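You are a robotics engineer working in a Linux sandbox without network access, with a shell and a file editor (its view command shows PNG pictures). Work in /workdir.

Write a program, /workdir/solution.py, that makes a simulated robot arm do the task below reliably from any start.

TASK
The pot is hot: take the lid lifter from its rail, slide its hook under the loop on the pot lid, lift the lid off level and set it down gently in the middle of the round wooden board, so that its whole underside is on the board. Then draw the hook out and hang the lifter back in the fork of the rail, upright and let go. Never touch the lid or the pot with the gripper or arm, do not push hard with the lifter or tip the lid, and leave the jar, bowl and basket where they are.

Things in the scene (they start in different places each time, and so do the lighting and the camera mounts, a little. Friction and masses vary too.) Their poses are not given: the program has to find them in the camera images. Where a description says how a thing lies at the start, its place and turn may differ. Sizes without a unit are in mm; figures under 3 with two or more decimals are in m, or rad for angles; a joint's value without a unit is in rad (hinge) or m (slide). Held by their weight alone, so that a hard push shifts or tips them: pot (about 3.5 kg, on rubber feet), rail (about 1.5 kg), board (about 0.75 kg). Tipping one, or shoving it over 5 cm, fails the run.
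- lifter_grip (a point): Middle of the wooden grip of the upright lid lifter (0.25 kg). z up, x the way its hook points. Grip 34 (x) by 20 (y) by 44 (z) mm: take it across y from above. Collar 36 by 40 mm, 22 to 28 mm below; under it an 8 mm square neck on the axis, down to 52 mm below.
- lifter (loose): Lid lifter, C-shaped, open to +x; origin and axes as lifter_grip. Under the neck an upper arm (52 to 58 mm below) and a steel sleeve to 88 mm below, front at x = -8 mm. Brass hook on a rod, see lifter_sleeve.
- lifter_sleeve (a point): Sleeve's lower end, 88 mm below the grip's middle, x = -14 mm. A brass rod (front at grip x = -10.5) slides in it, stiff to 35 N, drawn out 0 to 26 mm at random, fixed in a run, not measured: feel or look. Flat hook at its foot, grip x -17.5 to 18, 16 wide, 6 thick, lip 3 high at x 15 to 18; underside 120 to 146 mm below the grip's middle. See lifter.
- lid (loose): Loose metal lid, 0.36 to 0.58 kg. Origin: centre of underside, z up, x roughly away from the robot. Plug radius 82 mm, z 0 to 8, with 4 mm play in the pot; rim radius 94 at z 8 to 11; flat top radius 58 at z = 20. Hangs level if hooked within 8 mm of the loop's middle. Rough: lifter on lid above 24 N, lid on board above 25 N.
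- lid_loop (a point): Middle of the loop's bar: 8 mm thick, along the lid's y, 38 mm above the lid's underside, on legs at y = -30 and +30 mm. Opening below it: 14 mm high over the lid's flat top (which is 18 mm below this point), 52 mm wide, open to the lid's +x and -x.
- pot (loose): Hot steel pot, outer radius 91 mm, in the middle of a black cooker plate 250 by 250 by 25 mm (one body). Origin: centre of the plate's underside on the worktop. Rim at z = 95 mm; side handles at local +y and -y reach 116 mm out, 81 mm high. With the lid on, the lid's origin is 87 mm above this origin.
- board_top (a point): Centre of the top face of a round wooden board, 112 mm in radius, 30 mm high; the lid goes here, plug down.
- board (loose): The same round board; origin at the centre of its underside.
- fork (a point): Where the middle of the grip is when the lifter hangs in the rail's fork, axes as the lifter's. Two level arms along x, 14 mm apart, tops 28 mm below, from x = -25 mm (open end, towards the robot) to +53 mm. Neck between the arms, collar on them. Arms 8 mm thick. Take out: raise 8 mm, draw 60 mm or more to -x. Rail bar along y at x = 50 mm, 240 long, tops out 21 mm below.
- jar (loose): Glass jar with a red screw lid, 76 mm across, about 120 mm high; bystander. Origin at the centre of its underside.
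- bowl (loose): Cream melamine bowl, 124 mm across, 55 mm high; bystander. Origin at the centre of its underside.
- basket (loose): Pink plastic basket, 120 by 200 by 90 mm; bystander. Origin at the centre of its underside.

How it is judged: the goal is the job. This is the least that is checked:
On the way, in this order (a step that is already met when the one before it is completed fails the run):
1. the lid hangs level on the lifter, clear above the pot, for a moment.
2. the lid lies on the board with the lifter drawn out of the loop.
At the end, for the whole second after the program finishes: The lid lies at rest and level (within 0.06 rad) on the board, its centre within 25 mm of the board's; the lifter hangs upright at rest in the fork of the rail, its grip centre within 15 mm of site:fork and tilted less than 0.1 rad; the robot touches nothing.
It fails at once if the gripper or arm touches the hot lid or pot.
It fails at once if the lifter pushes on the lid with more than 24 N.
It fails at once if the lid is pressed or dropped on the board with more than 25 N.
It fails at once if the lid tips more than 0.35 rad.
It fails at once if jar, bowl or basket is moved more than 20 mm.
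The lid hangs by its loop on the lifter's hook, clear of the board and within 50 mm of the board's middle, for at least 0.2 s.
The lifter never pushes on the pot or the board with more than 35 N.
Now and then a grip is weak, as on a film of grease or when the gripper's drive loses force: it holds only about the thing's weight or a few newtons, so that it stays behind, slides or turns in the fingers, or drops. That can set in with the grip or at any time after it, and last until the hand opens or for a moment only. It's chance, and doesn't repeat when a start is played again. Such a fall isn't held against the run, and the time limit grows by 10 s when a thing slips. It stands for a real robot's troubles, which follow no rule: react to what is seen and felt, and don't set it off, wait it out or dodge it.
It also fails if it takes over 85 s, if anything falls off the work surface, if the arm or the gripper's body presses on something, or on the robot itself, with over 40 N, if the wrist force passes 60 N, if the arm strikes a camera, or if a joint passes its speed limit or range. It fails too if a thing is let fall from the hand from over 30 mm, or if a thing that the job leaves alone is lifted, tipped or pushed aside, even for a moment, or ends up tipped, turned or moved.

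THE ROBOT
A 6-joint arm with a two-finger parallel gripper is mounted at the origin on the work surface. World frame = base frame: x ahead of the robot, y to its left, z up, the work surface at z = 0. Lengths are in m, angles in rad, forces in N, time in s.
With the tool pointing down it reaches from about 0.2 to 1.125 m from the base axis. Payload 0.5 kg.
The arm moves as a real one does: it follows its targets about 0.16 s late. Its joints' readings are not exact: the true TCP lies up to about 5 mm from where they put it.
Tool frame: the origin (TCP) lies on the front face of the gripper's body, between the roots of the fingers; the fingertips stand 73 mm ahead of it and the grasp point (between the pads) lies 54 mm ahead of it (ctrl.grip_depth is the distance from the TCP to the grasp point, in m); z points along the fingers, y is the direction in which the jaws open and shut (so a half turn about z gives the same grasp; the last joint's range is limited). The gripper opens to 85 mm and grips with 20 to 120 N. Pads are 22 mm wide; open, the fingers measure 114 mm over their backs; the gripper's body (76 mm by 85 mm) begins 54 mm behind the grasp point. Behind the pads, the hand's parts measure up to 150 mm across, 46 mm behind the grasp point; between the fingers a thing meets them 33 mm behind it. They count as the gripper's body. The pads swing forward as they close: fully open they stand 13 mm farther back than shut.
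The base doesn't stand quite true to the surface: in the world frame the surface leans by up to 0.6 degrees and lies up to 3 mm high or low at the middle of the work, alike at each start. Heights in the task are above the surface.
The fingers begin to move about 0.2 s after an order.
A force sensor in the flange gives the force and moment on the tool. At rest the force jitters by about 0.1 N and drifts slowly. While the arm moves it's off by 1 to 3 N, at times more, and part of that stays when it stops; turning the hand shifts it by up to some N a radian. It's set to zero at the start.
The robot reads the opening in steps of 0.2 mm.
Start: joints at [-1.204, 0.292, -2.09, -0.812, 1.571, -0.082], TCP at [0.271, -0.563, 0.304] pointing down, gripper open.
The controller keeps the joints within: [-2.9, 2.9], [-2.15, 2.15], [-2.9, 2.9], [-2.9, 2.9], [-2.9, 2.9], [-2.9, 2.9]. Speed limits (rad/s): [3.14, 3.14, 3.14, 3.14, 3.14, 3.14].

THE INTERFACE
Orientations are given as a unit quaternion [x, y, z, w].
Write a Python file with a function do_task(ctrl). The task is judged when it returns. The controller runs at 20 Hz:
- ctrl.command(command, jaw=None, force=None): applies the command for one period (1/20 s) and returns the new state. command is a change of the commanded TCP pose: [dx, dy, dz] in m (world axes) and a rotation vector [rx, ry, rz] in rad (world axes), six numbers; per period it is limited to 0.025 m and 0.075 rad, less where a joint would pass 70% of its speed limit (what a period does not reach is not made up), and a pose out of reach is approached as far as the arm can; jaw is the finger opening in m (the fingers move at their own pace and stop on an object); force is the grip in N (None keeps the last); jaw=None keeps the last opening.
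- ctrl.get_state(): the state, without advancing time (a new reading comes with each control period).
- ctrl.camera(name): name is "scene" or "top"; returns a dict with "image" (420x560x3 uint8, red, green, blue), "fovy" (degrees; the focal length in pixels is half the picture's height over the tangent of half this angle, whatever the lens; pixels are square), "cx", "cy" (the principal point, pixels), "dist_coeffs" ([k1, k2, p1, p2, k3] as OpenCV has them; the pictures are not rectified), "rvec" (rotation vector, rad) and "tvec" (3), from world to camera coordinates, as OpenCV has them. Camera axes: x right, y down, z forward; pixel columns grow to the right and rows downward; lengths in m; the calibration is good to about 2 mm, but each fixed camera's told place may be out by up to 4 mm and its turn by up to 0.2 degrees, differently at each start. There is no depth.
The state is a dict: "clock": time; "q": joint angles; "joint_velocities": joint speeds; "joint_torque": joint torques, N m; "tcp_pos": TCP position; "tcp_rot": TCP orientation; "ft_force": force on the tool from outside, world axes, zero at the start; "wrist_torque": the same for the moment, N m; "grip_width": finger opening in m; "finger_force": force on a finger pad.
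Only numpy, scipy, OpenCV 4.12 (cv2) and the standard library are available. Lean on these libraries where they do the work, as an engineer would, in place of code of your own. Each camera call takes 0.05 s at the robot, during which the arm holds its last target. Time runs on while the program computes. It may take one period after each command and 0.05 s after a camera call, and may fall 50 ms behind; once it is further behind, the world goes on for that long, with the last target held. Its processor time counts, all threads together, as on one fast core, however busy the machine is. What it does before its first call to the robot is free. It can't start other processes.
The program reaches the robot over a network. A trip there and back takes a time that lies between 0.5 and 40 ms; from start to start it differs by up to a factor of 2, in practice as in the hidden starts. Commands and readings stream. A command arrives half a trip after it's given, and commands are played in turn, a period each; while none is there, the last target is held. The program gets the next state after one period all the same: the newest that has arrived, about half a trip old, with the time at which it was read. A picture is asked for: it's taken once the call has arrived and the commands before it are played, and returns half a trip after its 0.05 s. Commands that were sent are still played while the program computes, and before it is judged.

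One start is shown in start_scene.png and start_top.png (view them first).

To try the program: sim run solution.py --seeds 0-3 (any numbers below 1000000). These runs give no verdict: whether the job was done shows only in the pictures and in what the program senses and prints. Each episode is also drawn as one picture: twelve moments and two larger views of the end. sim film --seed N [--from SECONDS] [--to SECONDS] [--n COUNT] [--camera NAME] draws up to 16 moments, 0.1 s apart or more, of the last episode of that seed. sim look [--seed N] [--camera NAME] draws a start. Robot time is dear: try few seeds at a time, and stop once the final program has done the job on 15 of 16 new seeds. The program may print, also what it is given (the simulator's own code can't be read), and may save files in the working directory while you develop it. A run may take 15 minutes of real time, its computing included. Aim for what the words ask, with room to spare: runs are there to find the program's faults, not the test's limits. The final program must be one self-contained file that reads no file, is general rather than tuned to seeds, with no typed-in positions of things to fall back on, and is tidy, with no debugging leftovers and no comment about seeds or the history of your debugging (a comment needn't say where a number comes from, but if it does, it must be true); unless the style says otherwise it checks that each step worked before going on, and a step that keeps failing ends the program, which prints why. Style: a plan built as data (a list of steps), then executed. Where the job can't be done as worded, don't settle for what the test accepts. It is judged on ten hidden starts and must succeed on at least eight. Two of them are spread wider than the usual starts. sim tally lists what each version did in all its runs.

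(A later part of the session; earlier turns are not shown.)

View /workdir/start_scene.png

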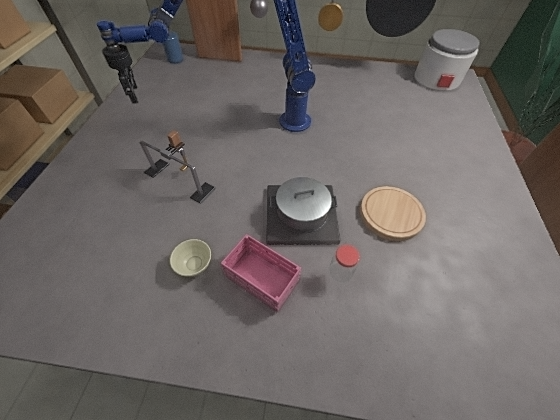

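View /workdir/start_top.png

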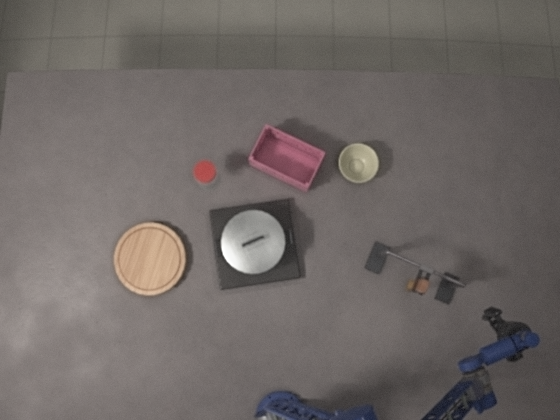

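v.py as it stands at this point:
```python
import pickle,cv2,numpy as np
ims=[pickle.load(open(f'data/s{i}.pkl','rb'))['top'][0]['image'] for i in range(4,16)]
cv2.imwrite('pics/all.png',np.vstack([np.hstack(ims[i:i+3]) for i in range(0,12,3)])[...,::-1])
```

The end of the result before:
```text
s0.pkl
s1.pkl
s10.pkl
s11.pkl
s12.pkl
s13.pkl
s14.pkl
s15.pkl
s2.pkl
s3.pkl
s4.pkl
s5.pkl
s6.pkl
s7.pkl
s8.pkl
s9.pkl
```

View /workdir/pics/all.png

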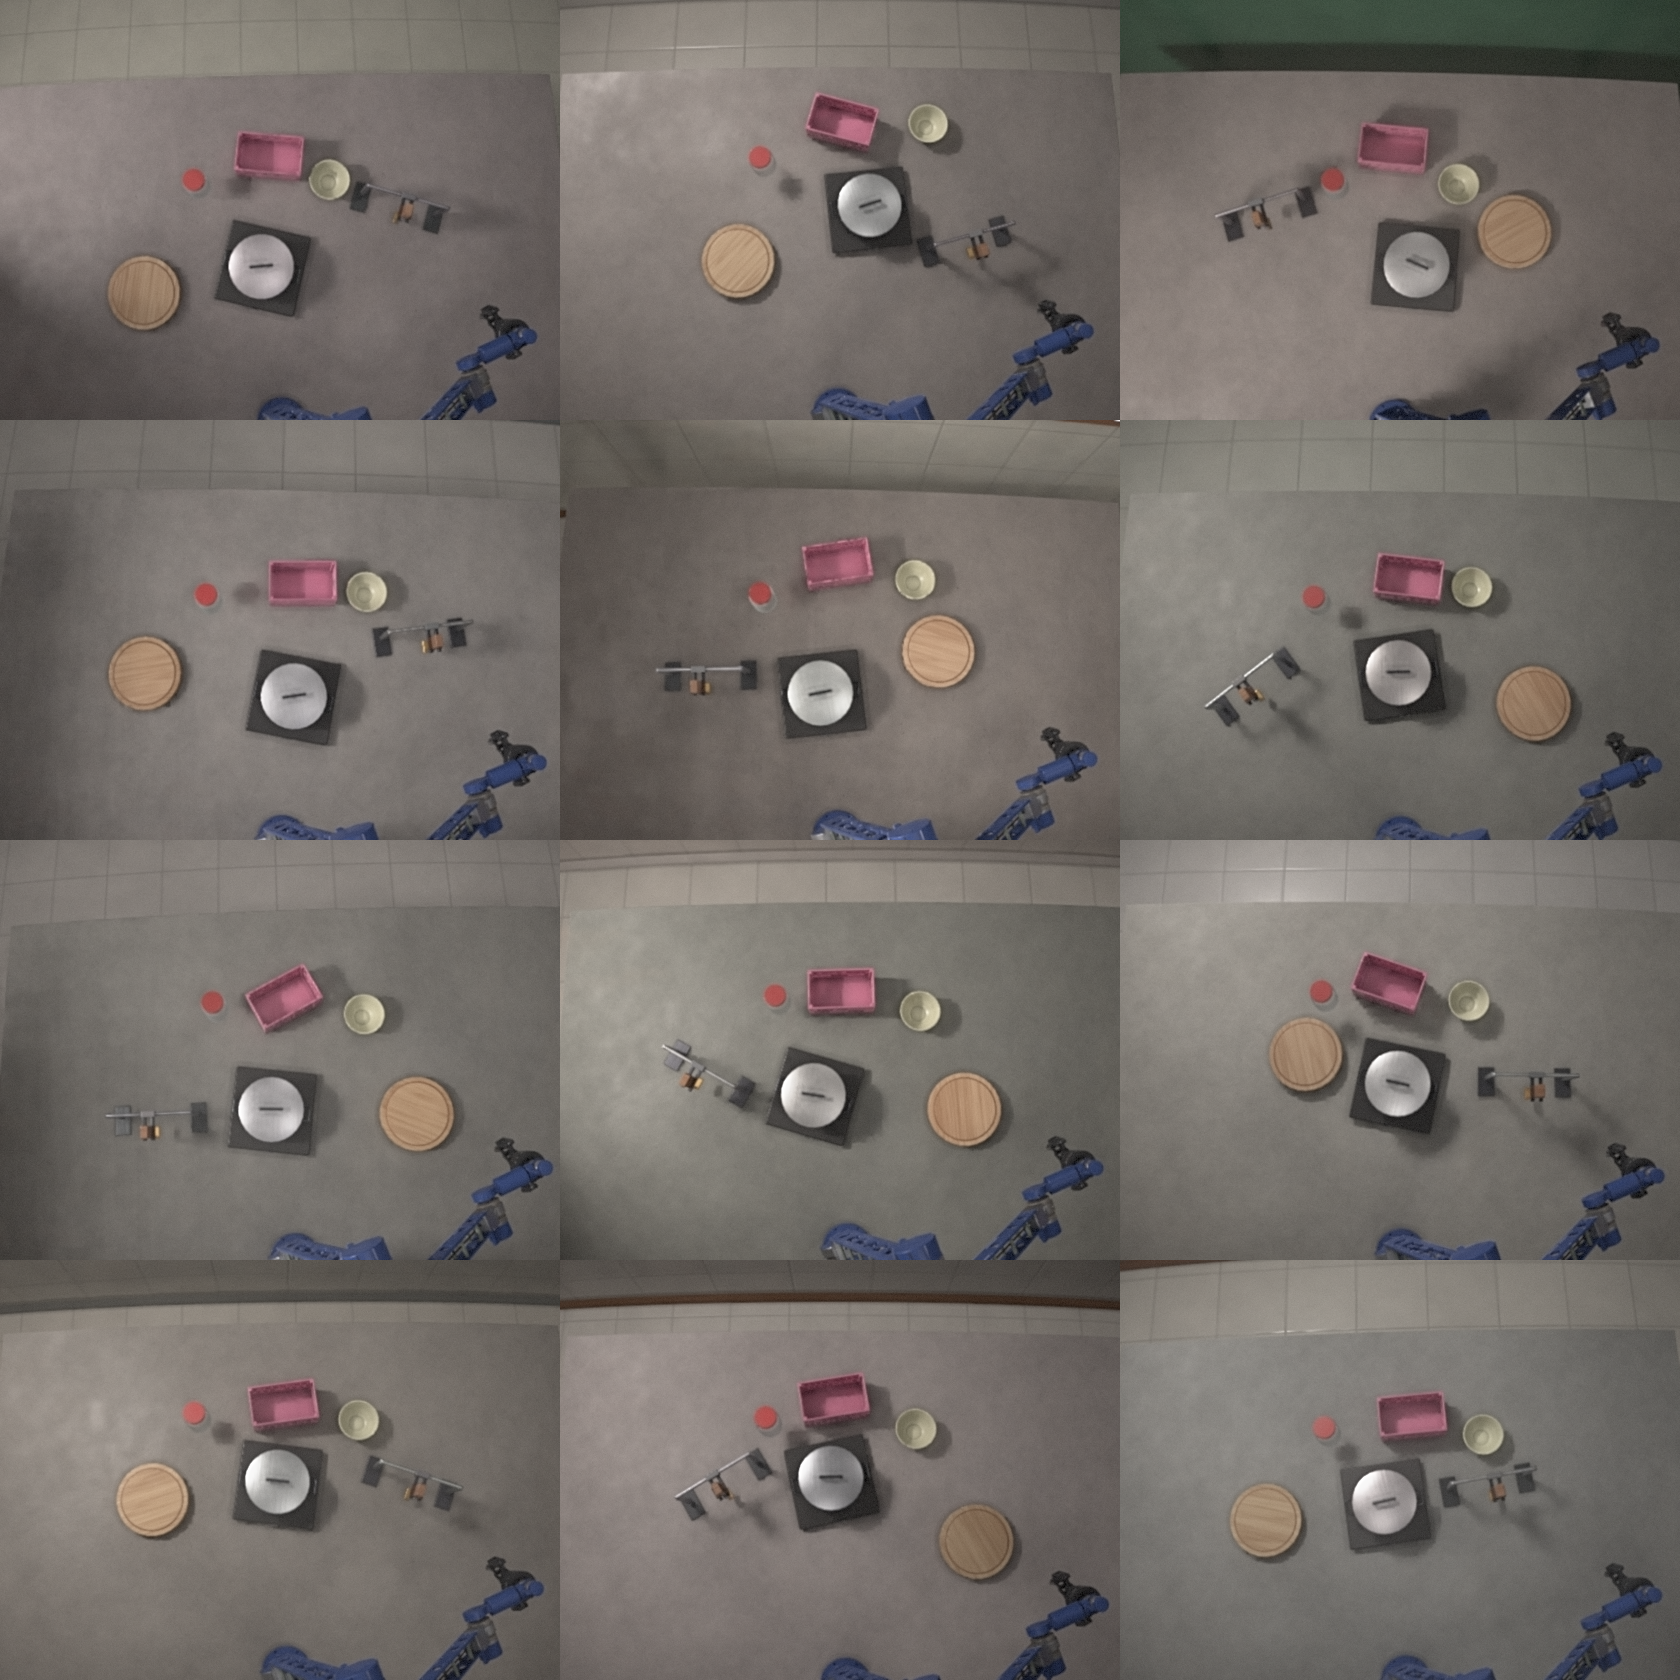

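```bash
cd /workdir; cat > vis0.py <<'E'
import numpy as np, cv2, pickle
class View:
    def __init__(s,shots):
        c=shots[0]; im=np.mean([x['image'] for x in shots],0).astype(np.float32)
        f=im.shape[0]/2/np.tan(np.radians(c['fovy'])/2)
        s.K=np.array([[f,0,c['cx']],[0,f,c['cy']],[0,0,1]])
        m=cv2.initUndistortRectifyMap(s.K,np.asarray(c['dist_coeffs'],float),None,s.K,im.shape[1::-1],cv2.CV_32FC1)
        s.image=cv2.remap(im,*m,cv2.INTER_CUBIC,borderMode=cv2.BORDER_REPLICATE)
        R=cv2.Rodrigues(np.asarray(c['rvec'],float))[0]
        s.P=s.K@np.c_[R,c['tvec']]; s.eye=-R.T@c['tvec']
    def project(s,p):
        h=np.asarray(p)@s.P[:,:3].T+s.P[:,3]; return h[...,:2]/h[...,2:]
    def at(s,px,z):
        d=np.linalg.solve(s.P[:,:3],[*px,1]); return s.eye+d*(z-s.eye[2])/d[2]
    def plan(s,c,yaw,half,res,im=None):
        n=int(half/res); a,b=np.cos(yaw)*res,np.sin(yaw)*res
        A=np.array([[a,-b,c[0]-n*(a-b)],[b,a,c[1]-n*(a+b)],[0,0,c[2]],[0,0,1]])
        return cv2.warpPerspective(s.image if im is None else im,s.P@A,(2*n+1,)*2,flags=cv2.INTER_CUBIC|cv2.WARP_INVERSE_MAP)
def load(i):
    d=pickle.load(open(f'data/s{i}.pkl','rb')); return View(d['top']),View(d['scene'])
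E
cat > v.py <<'E'
from vis0 import *
out=[]
for i in (0,1,4,6,9,11,14,15):
    r=[]
    for v in load(i):
        im=v.image/np.median(v.image[150:300,80:480].reshape(-1,3),0)
        l=np.log(im.clip(.05))
        a=l[...,0]-l[...,1]; b=l[...,1]-l[...,2]
        r.append(np.hstack([(a*300+100)[120:320,80:480],(b*300+100)[120:320,80:480]]))
    out.append(np.hstack(r))
cv2.imwrite('pics/all.png',np.vstack(out).clip(0,255))
t,s=load(0)
for v,px in((t,(441,230)),(t,(429,237)),(t,(160,295)),(t,(312,135)),(t,(215,176)),(t,(250,116)),(s,(143,174)),(s,(158,202))):
    im=v.image/np.median(v.image[150:300,80:480].reshape(-1,3),0)
    l=np.log(im[px[1],px[0]]);print(px,l[0]-l[1],l[1]-l[2],l[1])
E
python3 v.py
```

View /workdir/pics/all.png

```text
(441, 230) 0.21919776 0.14075272 -0.15287198
(429, 237) 0.118290454 0.22901794 0.09281084
(160, 295) 0.14962202 0.14020513 0.12316621
(312, 135) -0.0167889 0.11673242 0.27744338
(215, 176) 0.7608056 -0.036579132 -0.47635
(250, 116) 0.4573803 -0.2262085 -0.12398039
(143, 174) 0.24350646 0.18189976 -0.06524844
(158, 202) 0.16461705 0.35927108 -0.2139112
[ WARN:0@0.456] global loadsave.cpp:1063 imwrite_ Unsupported depth image for selected encoder is fallbacked to CV_8U.
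```

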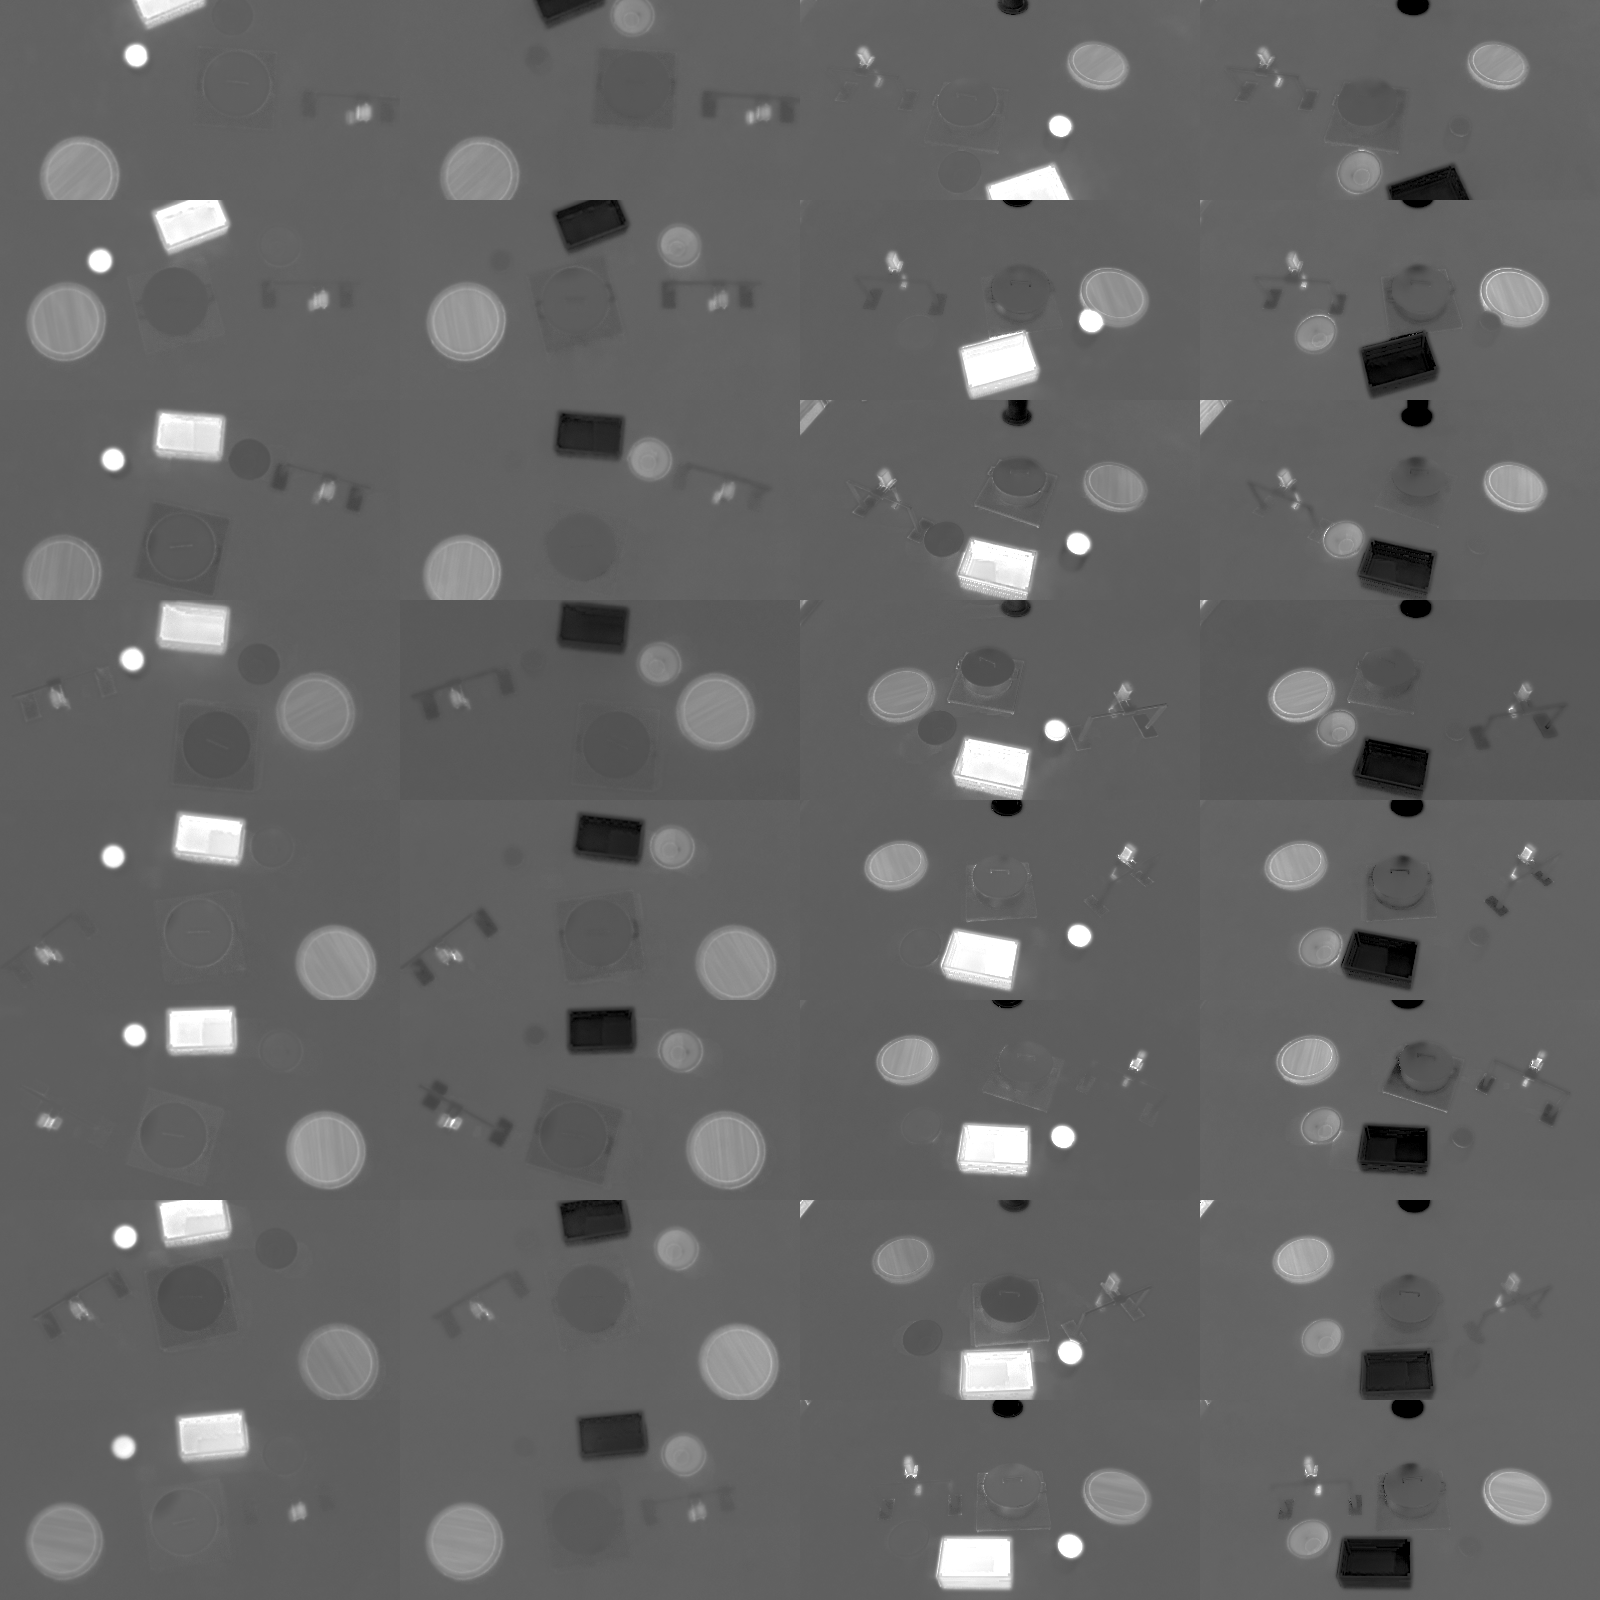

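```bash
cd /workdir; cat > v.py <<'E'
from vis0 import *
out=[]
for i in range(16):
    t,s=load(i); O=[]
    for v in (t,s):
        im=v.image/np.median(v.image[150:300,80:480].reshape(-1,3),0)
        l=np.log(cv2.GaussianBlur(im,(0,0),.8).clip(.05))
        o=np.minimum(l[...,0]-l[...,1],l[...,1]-l[...,2]).clip(0).astype('f4')
        big=cv2.dilate(cv2.morphologyEx((o>.05).astype('u1'),cv2.MORPH_OPEN,np.ones((25,25))),np.ones((31,31)))
        O.append(o*(1-big) if v is t else o)
    best=(0,)
    for z in np.arange(.1,.3,.004):
        m=cv2.GaussianBlur(t.plan((.55,0,z),0,.6,.003,O[0])*s.plan((.55,0,z),0,.6,.003,O[1]),(0,0),4)
        k=np.unravel_index(m.argmax(),m.shape)
        if m.max()>best[0]: best=(m.max(),.55+(k[1]-200)*.003,(k[0]-200)*.003,z)
    print(i,np.round(best,3))
    if i in (0,1,8,10):
        out.append(np.hstack([v.plan((best[1],best[2],z),0,.18,.001) for v in(t,s) for z in(.005,best[3]-.027)]))
im=np.vstack(out)*1.4
im[::361]=0
for k in range(0,361,20):
    im[k::361,::4]=(255,0,0) if k==180 else (0,0,255); im[::4,k::361]=(255,0,0) if k==180 else (0,0,255)
cv2.imwrite('pics/all.png',im.clip(0,255).astype('u1')[...,::-1])
E
python3 v.py
```

View /workdir/pics/all.png

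```text
0 [ 0.022  0.541 -0.456  0.172]
1 [ 0.02   0.583 -0.348  0.164]
2 [ 0.034  0.529 -0.348  0.164]
3 [ 0.018  0.604 -0.372  0.156]
4 [ 0.021  0.604 -0.366  0.176]
5 [ 0.023  0.478 -0.411  0.156]
6 [0.01  0.583 0.381 0.184]
7 [ 0.018  0.58  -0.414  0.164]
8 [0.015 0.43  0.402 0.148]
9 [0.025 0.427 0.432 0.18 ]
10 [0.013 0.382 0.405 0.152]
11 [0.033 0.49  0.447 0.152]
12 [ 0.023  0.481 -0.372  0.164]
13 [ 0.018  0.529 -0.369  0.172]
14 [0.01  0.559 0.354 0.192]
15 [ 0.02   0.547 -0.273  0.156]
```

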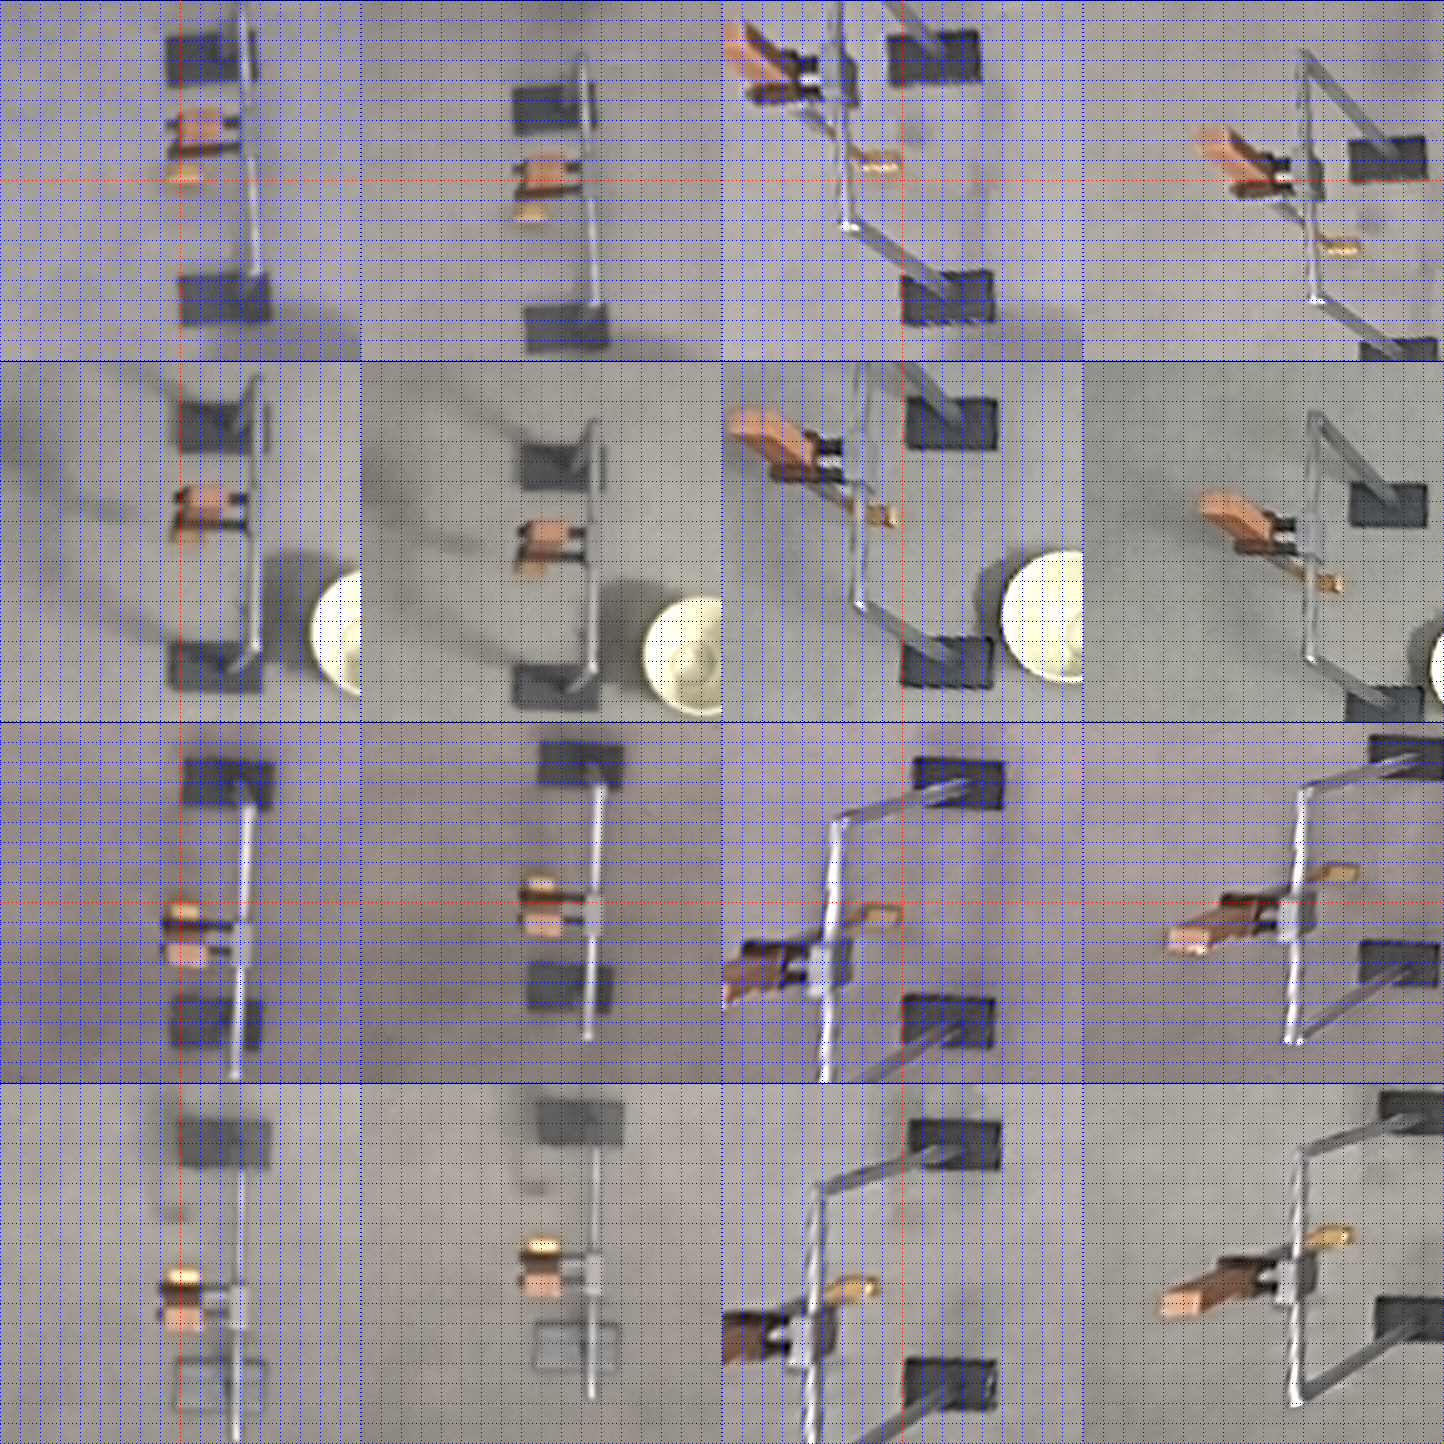

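```bash
cd /workdir; cat > p_vision.py <<'E'
"""Lift the hot lid off the pot with the lid lifter, lay it on the board, hang the lifter back.

The cameras give the places to within a centimetre. The rest is found by touch, and by seeing the
hook and the lid in the same picture. The job itself is the list PLAN at the end of the file.
"""
import itertools
from collections import deque, namedtuple

import cv2
import numpy as np
from scipy.ndimage import map_coordinates
from scipy.optimize import least_squares
from scipy.spatial.transform import Rotation
from scipy.special import expit

MM = 1e-3
UP = np.array([0.0, 0.0, 1.0])

# Sizes of the things.
LID_ON_POT = 87 * MM        # height of the lid's underside
LID_RADIUS = 94 * MM
LID_RIM = (8 * MM, 11 * MM)
LID_TOP = 20 * MM
BOARD_RADIUS = 112 * MM
BOARD_TOP = 30 * MM
JAR_TOP = 120 * MM
HOOK_DROP = (120 * MM, 146 * MM)    # range of the hook's underside below the grip's middle


class StepFailed(Exception):
    """A step did not work; the message says what was seen or felt."""


def require(condition, reason):
    if not condition:
        raise StepFailed(reason)


def axes(yaw):
    """Rotation matrix of an upright frame turned by yaw."""
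    return Rotation.from_rotvec(yaw * UP).as_matrix()


# ---------------------------------------------------------------------------------------------
# Seeing

class View:
    """A few pictures from one camera: averaged, undistorted, and balanced to a grey worktop."""

    def __init__(self, shots):
        shot = shots[0]
        image = np.mean([s["image"] for s in shots], axis=0, dtype=np.float32)
        height, width = image.shape[:2]
        focal = height / 2 / np.tan(np.radians(shot["fovy"]) / 2)
        lens = np.array([[focal, 0, shot["cx"]], [0, focal, shot["cy"]], [0, 0, 1]])
        maps = cv2.initUndistortRectifyMap(lens, np.asarray(shot["dist_coeffs"], float), None,
                                           lens, (width, height), cv2.CV_32FC1)
        image = cv2.remap(image, *maps, cv2.INTER_CUBIC, borderMode=cv2.BORDER_REPLICATE)
        middle = image[height // 3:-height // 4:4, width // 6:-width // 6:4]
        self.image = np.maximum(image / np.median(middle, axis=(0, 1)), 0.05)
        red, green, blue = cv2.split(np.log(self.image))
        self.light = green
        self.warm = red - blue
        self.orange = np.clip(np.minimum(red - green, green - blue), 0, 0.25)
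        rotation = cv2.Rodrigues(np.asarray(shot["rvec"], float))[0]
        self.matrix = lens @ np.c_[rotation, shot["tvec"]]
        self.eye = -rotation.T @ shot["tvec"]

    def project(self, points):
        pixels = points @ self.matrix[:, :3].T + self.matrix[:, 3]
        return pixels[..., :2] / pixels[..., 2:]

    def sample(self, channel, points):
        pixels = self.project(points)
        return map_coordinates(channel, [pixels[..., 1], pixels[..., 0]], order=1, mode="nearest")

    def overhead(self, channel, z):
        """The channel as a map of the level plane at height z, over the arm's reach."""
        plane = np.array([[MAP_CELL, 0, MAP_CORNER[0]], [0, MAP_CELL, MAP_CORNER[1]],
                          [0, 0, z], [0, 0, 1]])
        return cv2.warpPerspective(channel, self.matrix @ plane, MAP_SIZE,
                                   flags=cv2.INTER_LINEAR | cv2.WARP_INVERSE_MAP)


MAP_CELL = 4 * MM
MAP_CORNER = np.array([0.05, -0.8])
MAP_SIZE = (250, 400)


def peak(score, z):
    """The highest value in an overhead map, and the point where it lies."""
    _, value, _, cell = cv2.minMaxLoc(score)
    return value, np.append(MAP_CORNER + MAP_CELL * np.array(cell), z)


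def find_disc(view, channel, radius, z):
    """Rough centre of a level disc that is higher in the channel than the ring around it."""
    reach = int(radius / MAP_CELL) + 6
    distance = MAP_CELL * np.hypot(*np.mgrid[-reach:reach + 1, -reach:reach + 1])
    inside = (distance < radius) & (distance > radius - 30 * MM)
    outside = (distance > radius) & (distance < radius + 20 * MM)
    kernel = inside / inside.sum() - outside / outside.sum()
    return peak(cv2.filter2D(view.overhead(channel, z), -1, kernel), z)[1]


def fit_disc(view, channel, centre, radius, heights, search=12 * MM):
    """Centre of a disc from its outline, and the share of the outline that was found.

    The disc's edge spans `heights` above `centre`, and it is higher in the channel than its
    surroundings. Gives the centre at the height it was given.
    """
    angles = np.linspace(0, 2 * np.pi, 120, endpoint=False)
    outward = np.c_[np.cos(angles), np.sin(angles), np.zeros_like(angles)]
    edge_z = np.where(outward @ (view.eye - centre) > radius, *heights)
    for span in (search, 6 * MM):
        offsets = np.arange(-span, span, 0.25 * MM)
        points = (centre + edge_z[:, None, None] * UP
                  + outward[:, None] * (radius + offsets)[:, None])
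        drop = (view.sample(channel, points - 2 * MM * outward[:, None])
                - view.sample(channel, points + 2 * MM * outward[:, None]))
        strength, found = drop.max(axis=1), offsets[drop.argmax(axis=1)]
        clear = strength > max(0.4 * np.percentile(strength, 75), 0.03)
        require(clear.sum() > 20, "no round outline in the picture")
        fit = least_squares(lambda p: outward[clear, :2] @ p[:2] + p[2] - found[clear] / MM,
                            np.zeros(3), loss="cauchy", bounds=([-30, -30, -2], [30, 30, 2]))
        centre = centre + np.append(fit.x[:2], 0) * MM
    return centre, np.sum(np.abs(fit.fun) < 2) / len(angles)


def box(x, y, z):
    """Corners of a box given by its three ranges in mm."""
    return np.array(list(itertools.product(x, y, z)), float) * MM


def coverage(view, solids, pixels):
    """How much of each pixel each convex solid fills; solids are listed from near to far."""
    free = np.ones(len(pixels), np.float32)
    shares = []
    for corners in solids:
        hull = cv2.convexHull(view.project(corners).astype(np.float32))[:, 0]
        edges = np.roll(hull, -1, axis=0) - hull
        inward = edges[:, ::-1] * np.float32([-1, 1]) / np.linalg.norm(edges, axis=1)[:, None]
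        depth = (inward @ pixels.T - np.sum(inward * hull, axis=1)[:, None]).min(axis=0)
        shares.append(free * expit(depth / 0.4))
        free = free - shares[-1]
    return np.array(shares).T, free


def pixels_near(view, solids, margin):
    mask = np.zeros(view.image.shape[:2], np.uint8)
    for corners in solids:
        cv2.fillConvexPoly(mask, cv2.convexHull(np.int32(np.round(view.project(corners)))), 1)
    mask = cv2.dilate(mask, cv2.getStructuringElement(cv2.MORPH_ELLIPSE, (2 * margin + 1,) * 2))
    require(mask.any(), "the thing looked for is out of the picture")
    return np.float32(cv2.findNonZero(mask)[:, 0])


def mismatch(view, image, solids, pixels):
    """Picture minus drawing, for the best colour of each solid on a smooth background."""
    shares, free = coverage(view, solids, pixels)
    u, v = ((pixels - pixels.mean(axis=0)) / 30).T
    basis = np.c_[shares, free[:, None] * np.c_[np.ones_like(u), u, v, u * u, u * v, v * v]]
    basis = basis.astype(float)
    seen = image[pixels[:, 1].astype(int), pixels[:, 0].astype(int)]
    colours = np.linalg.solve(basis.T @ basis + 1e-3 * np.eye(basis.shape[1]), basis.T @ seen)
    return (seen - basis @ colours).ravel()


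def fit_model(pictures, model, start, steps, margins=(5, 3)):
    """Parameters with which model(parameters), a list of solids, best explains the pictures.

    `pictures` holds (view, image) pairs; `steps` is a small change of each parameter.
    """
    best, steps = np.array(start, float), np.array(steps)
    for margin in margins:
        regions = [pixels_near(view, model(best), margin) for view, _ in pictures]

        def residual(change):
            solids = model(best + (change - 100) * steps)
            return np.concatenate([mismatch(view, image, solids, pixels)
                                   for (view, image), pixels in zip(pictures, regions)])

        # The search is centred on 100 because its difference step is relative.
        fit = least_squares(residual, np.full(len(best), 100.0), diff_step=0.002, loss="soft_l1",
                            f_scale=0.08, xtol=2e-4, ftol=1e-4, max_nfev=15)
        best = best + (fit.x - 100) * steps
    return best


def placed(solids, origin, yaw):
    turn = axes(yaw)
    return [corners @ turn.T + origin for corners in solids]


def grip_solids():
    return [box((-17, 17), (-10, 10), (22, 22.1)), box((-17, 17), (-10, 10), (-22, 22)),
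            box((-18, 18), (-20, 20), (-28, -22))]


def hook_solids(drop):
    """Rod and hook, with the hook's underside `drop` below the grip's middle."""
    low = -drop / MM
    return [box((-17.5, -10.5), (-4, 4), (low + 6, -88)), box((15, 18), (-8, 8), (low + 6, low + 9)),
            box((-17.5, 18), (-8, 8), (low, low + 6))]


def rail_solids(grip_z, drop):
    """The rail with the lifter in it, around the grip's middle."""
    floor = -grip_z / MM
    bar = [box((42, 58), (-20, 20), (-38, -21)), box((46, 54), (-120, 120), (-31, -21))]
    fork = [box((-25, 45), y, (-36, -28)) for y in ((7, 15), (-15, -7))]
    sleeve = [box((-20, -8), (-6, 6), (-88, -52))]
    posts = [box((44, 56), (y - 6, y + 6), (floor + 8, -26)) for y in (-120, 120)]
    feet = [box((5, 95), (y - 25, y + 25), (floor, floor + 8)) for y in (-120, 120)]
    return grip_solids() + bar + fork + posts + sleeve + hook_solids(drop) + feet


def find_lifter(top, scene, board):
    """Middle of the lifter's grip in the fork, and the fork's yaw."""
    off_board = top.orange.copy()
    rim = board + 1.15 * BOARD_RADIUS * np.array([axes(a)[:, 0] for a in np.linspace(0, 6.28, 40)])
    cv2.fillConvexPoly(off_board, np.int32(top.project(rim + BOARD_TOP * UP)), 0)
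    value, grip = max((peak(cv2.GaussianBlur(top.overhead(off_board, z)
                                             * scene.overhead(scene.orange, z), (0, 0), 3), z)
                       for z in np.arange(HOOK_DROP[0], 0.3, 6 * MM)), key=lambda hit: hit[0])
    require(value > 0.002, "the lifter's wooden grip is not to be seen")

    # The bar lies level and both feet are dark: try every yaw that faces away from the robot.
    drop = np.mean(HOOK_DROP)
    yaws = np.arctan2(grip[1], grip[0]) + np.arange(-1.7, 1.7, 0.06)
    foot = np.array(list(itertools.product((20, 35, 50, 65, 80), (-135, -120, -105, 105, 120, 135),
                                           [0]))) * MM
    around = np.array(list(itertools.product((-10, 20, 50, 80, 110), (-160, -80, 80, 160), [0]))) * MM

    def darkness(yaw):
        inside, outside = placed([foot, around], grip * (1, 1, 0), yaw)
        return sum(np.median(v.sample(v.light, outside))
                   - np.maximum(v.sample(v.light, inside), -0.6).mean() for v in (top, scene))

    def model(p):
        return placed(rail_solids(p[2], p[4]), p[:3], p[3])

    pose = fit_model([(top, top.image), (scene, scene.image)], model,
                     [*grip, max(yaws, key=darkness), drop], [MM, MM, MM, 0.01, 2 * MM], (7, 4, 3))
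    require(np.linalg.norm(pose[:3] - grip) < 50 * MM, "the rail does not match the pictures")
    return pose[:3], pose[3], pose[4]


def loop_yaw(views, centres, around=0.0):
    """Yaw of the lid whose origin each view sees at its own centre, within 1.5 of `around`."""
    loop = [box((-4, 4), (-34, 34), (34, 42))]
    legs = [box((-4, 4), (y - 4, y + 4), (20, 34)) for y in (-30, 30)]
    line = np.c_[np.zeros(21), np.linspace(-30, 30, 21), np.full(21, 38)] * MM

    def darkness(yaw):
        return -sum(v.sample(v.light, placed([line], c, yaw)[0]).mean()
                    for v, c in zip(views, centres))

    rough = max(around + np.arange(-1.5, 1.5, 0.04), key=darkness)
    fits = [fit_model([(v, v.light)], lambda p: placed(loop + legs, np.append(p[:2], c[2]), p[2]),
                      [*c[:2], rough], [MM, MM, 0.02], (3,)) for v, c in zip(views, centres)]
    return fits
E
cat > v.py <<'E'
from p_vision import *
import pickle,time
np.set_printoptions(precision=1,suppress=True,linewidth=200)
out=[]
def draw(v,solids,c,w=64,h=44,k=4):
    x,y=np.int32(v.project(c)); im=cv2.resize(np.clip(cv2.getRectSubPix(v.image,(2*w+1,2*h+1),(float(x),float(y)))*140,0,255),None,fx=k,fy=k,interpolation=cv2.INTER_CUBIC).clip(0,255).astype('u1')
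    for s in solids:
        p=(v.project(s)-(x-w,y-h)+.5)*k-.5
        cv2.polylines(im,[cv2.convexHull(np.int32(p*16))],True,(0,255,0),1,cv2.LINE_AA,4)
    return im
if __name__=='__main__':
  for i in range(16):
    d=pickle.load(open(f'data/s{i}.pkl','rb')); t0=time.process_time()
    t,s=View(d['top']),View(d['scene'])
    b=find_disc(t,t.orange,BOARD_RADIUS,BOARD_TOP)*(1,1,0)
    B=[fit_disc(v,v.warm,b,BOARD_RADIUS,(0,BOARD_TOP),.02) for v in(t,s)]
    l=find_disc(t,t.light,LID_RADIUS,.097); l[2]=LID_ON_POT
    L=[fit_disc(v,v.image[...,1],l,LID_RADIUS,LID_RIM,.02) for v in(t,s)]
    F=loop_yaw((t,s),[x[0] for x in L])
    g,yaw,drop=find_lifter(t,s,B[0][0]); t1=time.process_time()-t0
    G=[fit_model([(v,v.image)],lambda p:placed(rail_solids(.17,p[3]),np.append(p[:2],.17),p[2]),[*g[:2],yaw,drop],[MM,MM,.01,2*MM],(4,3)) for v in(t,s)]
    print(i,'B',(B[1][0]-B[0][0])[:2]*1e3,'%.2f %.2f'%(B[0][1],B[1][1]),'L',(L[1][0]-L[0][0])[:2]*1e3,'%.2f %.2f'%(L[0][1],L[1][1]),'loop',*[(f[:2]-x[0][:2])*1e3 for f,x in zip(F,L)],'%.3f %.3f'%(F[0][2],F[1][2]),'G',g*1e3,'%.3f %.0f'%(yaw,drop*1e3),(G[1]-G[0])[:3]*1e3,'%.1fs'%t1)
    out.append(np.hstack([draw(v,placed(rail_solids(g[2],drop),g,yaw),g-.06*UP+.03*axes(yaw)[:,0]) for v in(t,s)]))
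  cv2.imwrite('pics/all.png',np.vstack([np.hstack(out[i:i+2]) for i in range(4,16,2)])[...,::-1])
E
OMP_NUM_THREADS=1 OPENBLAS_NUM_THREADS=1 python3 v.py
```

View /workdir/pics/all.png

```text
0 B [-6.4  0.5] 0.53 0.62 L [-3.3 -1.1] 1.00 0.68 loop [-0.3 -0.2] [ 1.9 -0.2] -0.105 -0.114 G [ 536.6 -456.3  177.9] -0.057 144 [-5.3 -3.8 19.9] 1.6s
1 B [ 6.  -5.8] 0.55 0.63 L [ 4.4 -5. ] 0.97 0.62 loop [-2.6 -0.9] [-1.7 -0.2] 0.009 -0.003 G [ 583.8 -345.2  176.4] 0.003 122 [-2.1 -6.2  6. ] 2.0s
2 B [-11.6   4.3] 0.41 0.46 L [-7.8  0.4] 1.00 0.62 loop [-1.5  0.2] [ 0.5 -0.8] 0.057 0.030 G [ 520.1 -348.   177.9] -0.251 144 [-5.1 -3.6  6.6] 1.9s
3 B [-0.8 -3.3] 0.68 0.66 L [-1.2  3.3] 0.98 0.61 loop [-0.7 -2.4] [ 2.8 -0.5] -0.101 -0.101 G [ 595.  -374.3  170.6] -0.176 146 [ -1.9   1.5 -24.9] 1.7s
4 B [5.9 0.2] 0.79 0.28 L [-7.4 -0.5] 0.99 0.53 loop [-1.  -1.2] [ 3.3 -0.9] 0.060 0.066 G [ 602.2 -367.4  180.2] -0.309 131 [-8.8 -5.8 14.1] 2.3s
5 B [-1.6  1.7] 0.59 0.66 L [-1.7 -3. ] 0.99 0.68 loop [-1.3  1.3] [ 0.3 -0.5] 0.307 0.290 G [ 477.9 -414.4  164.5] 0.278 133 [ -4.2  -5.8 -24.1] 1.9s
6 B [-3.8  9.5] 0.53 0.33 L [-5.  -1.7] 0.98 0.60 loop [-0.3 -0.9] [ 3.7 -0.4] -0.397 -0.414 G [581.4 381.8 178.6] 0.310 122 [-4.7  3.  14.1] 1.6s
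7 B [-4.3  3.3] 0.73 0.59 L [-4.9  3.6] 1.00 0.60 loop [-1.  -0.2] [ 3.5 -1.8] 0.175 0.268 G [ 572.6 -422.2  170.7] 0.156 127 [ -5.7   2.  -21.8] 2.3s
8 B [0.4 3. ] 0.53 0.62 L [4.2 0.8] 1.00 0.57 loop [-0.9 -0.6] [ 3.4 -0.8] 0.225 0.264 G [431.9 401.3 153.3] 0.044 126 [  2.1  -0.3 -12.1] 1.6s
9 B [-3.7  5.9] 0.50 0.57 L [-8.1 -1.3] 1.00 0.61 loop [-1.  -0.7] [ 1.2 -0.9] 0.037 -0.011 G [417.5 429.  158.3] 0.688 118 [ -4.8   6.9 -53.3] 2.2s
10 B [5.7 6. ] 0.53 0.55 L [1.9 0.3] 0.99 0.57 loop [-0.6 -1.7] [ 2.8 -0.7] -0.042 -0.067 G [382.4 407.8 173.3] 0.001 119 [-0.6  0.1 53.6] 2.0s
11 B [11.   8.1] 0.47 0.50 L [ 1.3 -4.4] 0.99 0.62 loop [-1.4 -2.2] [ 4.1 -1.6] -0.160 -0.119 G [490.1 450.3 167.5] -0.512 162 [-3.  -2.5  8.6] 3.1s
12 B [ 13.4 -12.5] 0.72 0.37 L [ 2.3 -5. ] 0.99 0.59 loop [-1.6 -1.3] [ 0.9 -0.5] -0.202 -0.231 G [ 474.5 -372.4  173.1] 0.012 135 [  0.3  -4.4 -26.1] 1.8s
13 B [ 0.3 -2.3] 0.38 0.54 L [-10.1  -4.7] 1.00 0.68 loop [-1.9 -1.3] [ 2.5 -0.3] -0.123 -0.155 G [ 518.1 -377.3  153.9] -0.349 128 [-14.7  -3.4  -9.9] 2.1s
14 B [ 9.3 -0.1] 0.38 0.38 L [-3.9 -0.9] 0.98 0.66 loop [-1.8 -1.4] [ 1.3 -0.3] 0.031 0.010 G [559.8 356.1 181.8] 0.548 145 [ -8.6  -2.  -13.6] 1.9s
15 B [  4.  -10.6] 0.82 0.42 L [-1.8  1.5] 0.99 0.64 loop [-1.1 -1. ] [-0.  -0.8] 0.213 0.218 G [ 537.5 -275.1  171. ] 0.162 127 [ -4.6   2.7 -28.6] 2.2s
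```

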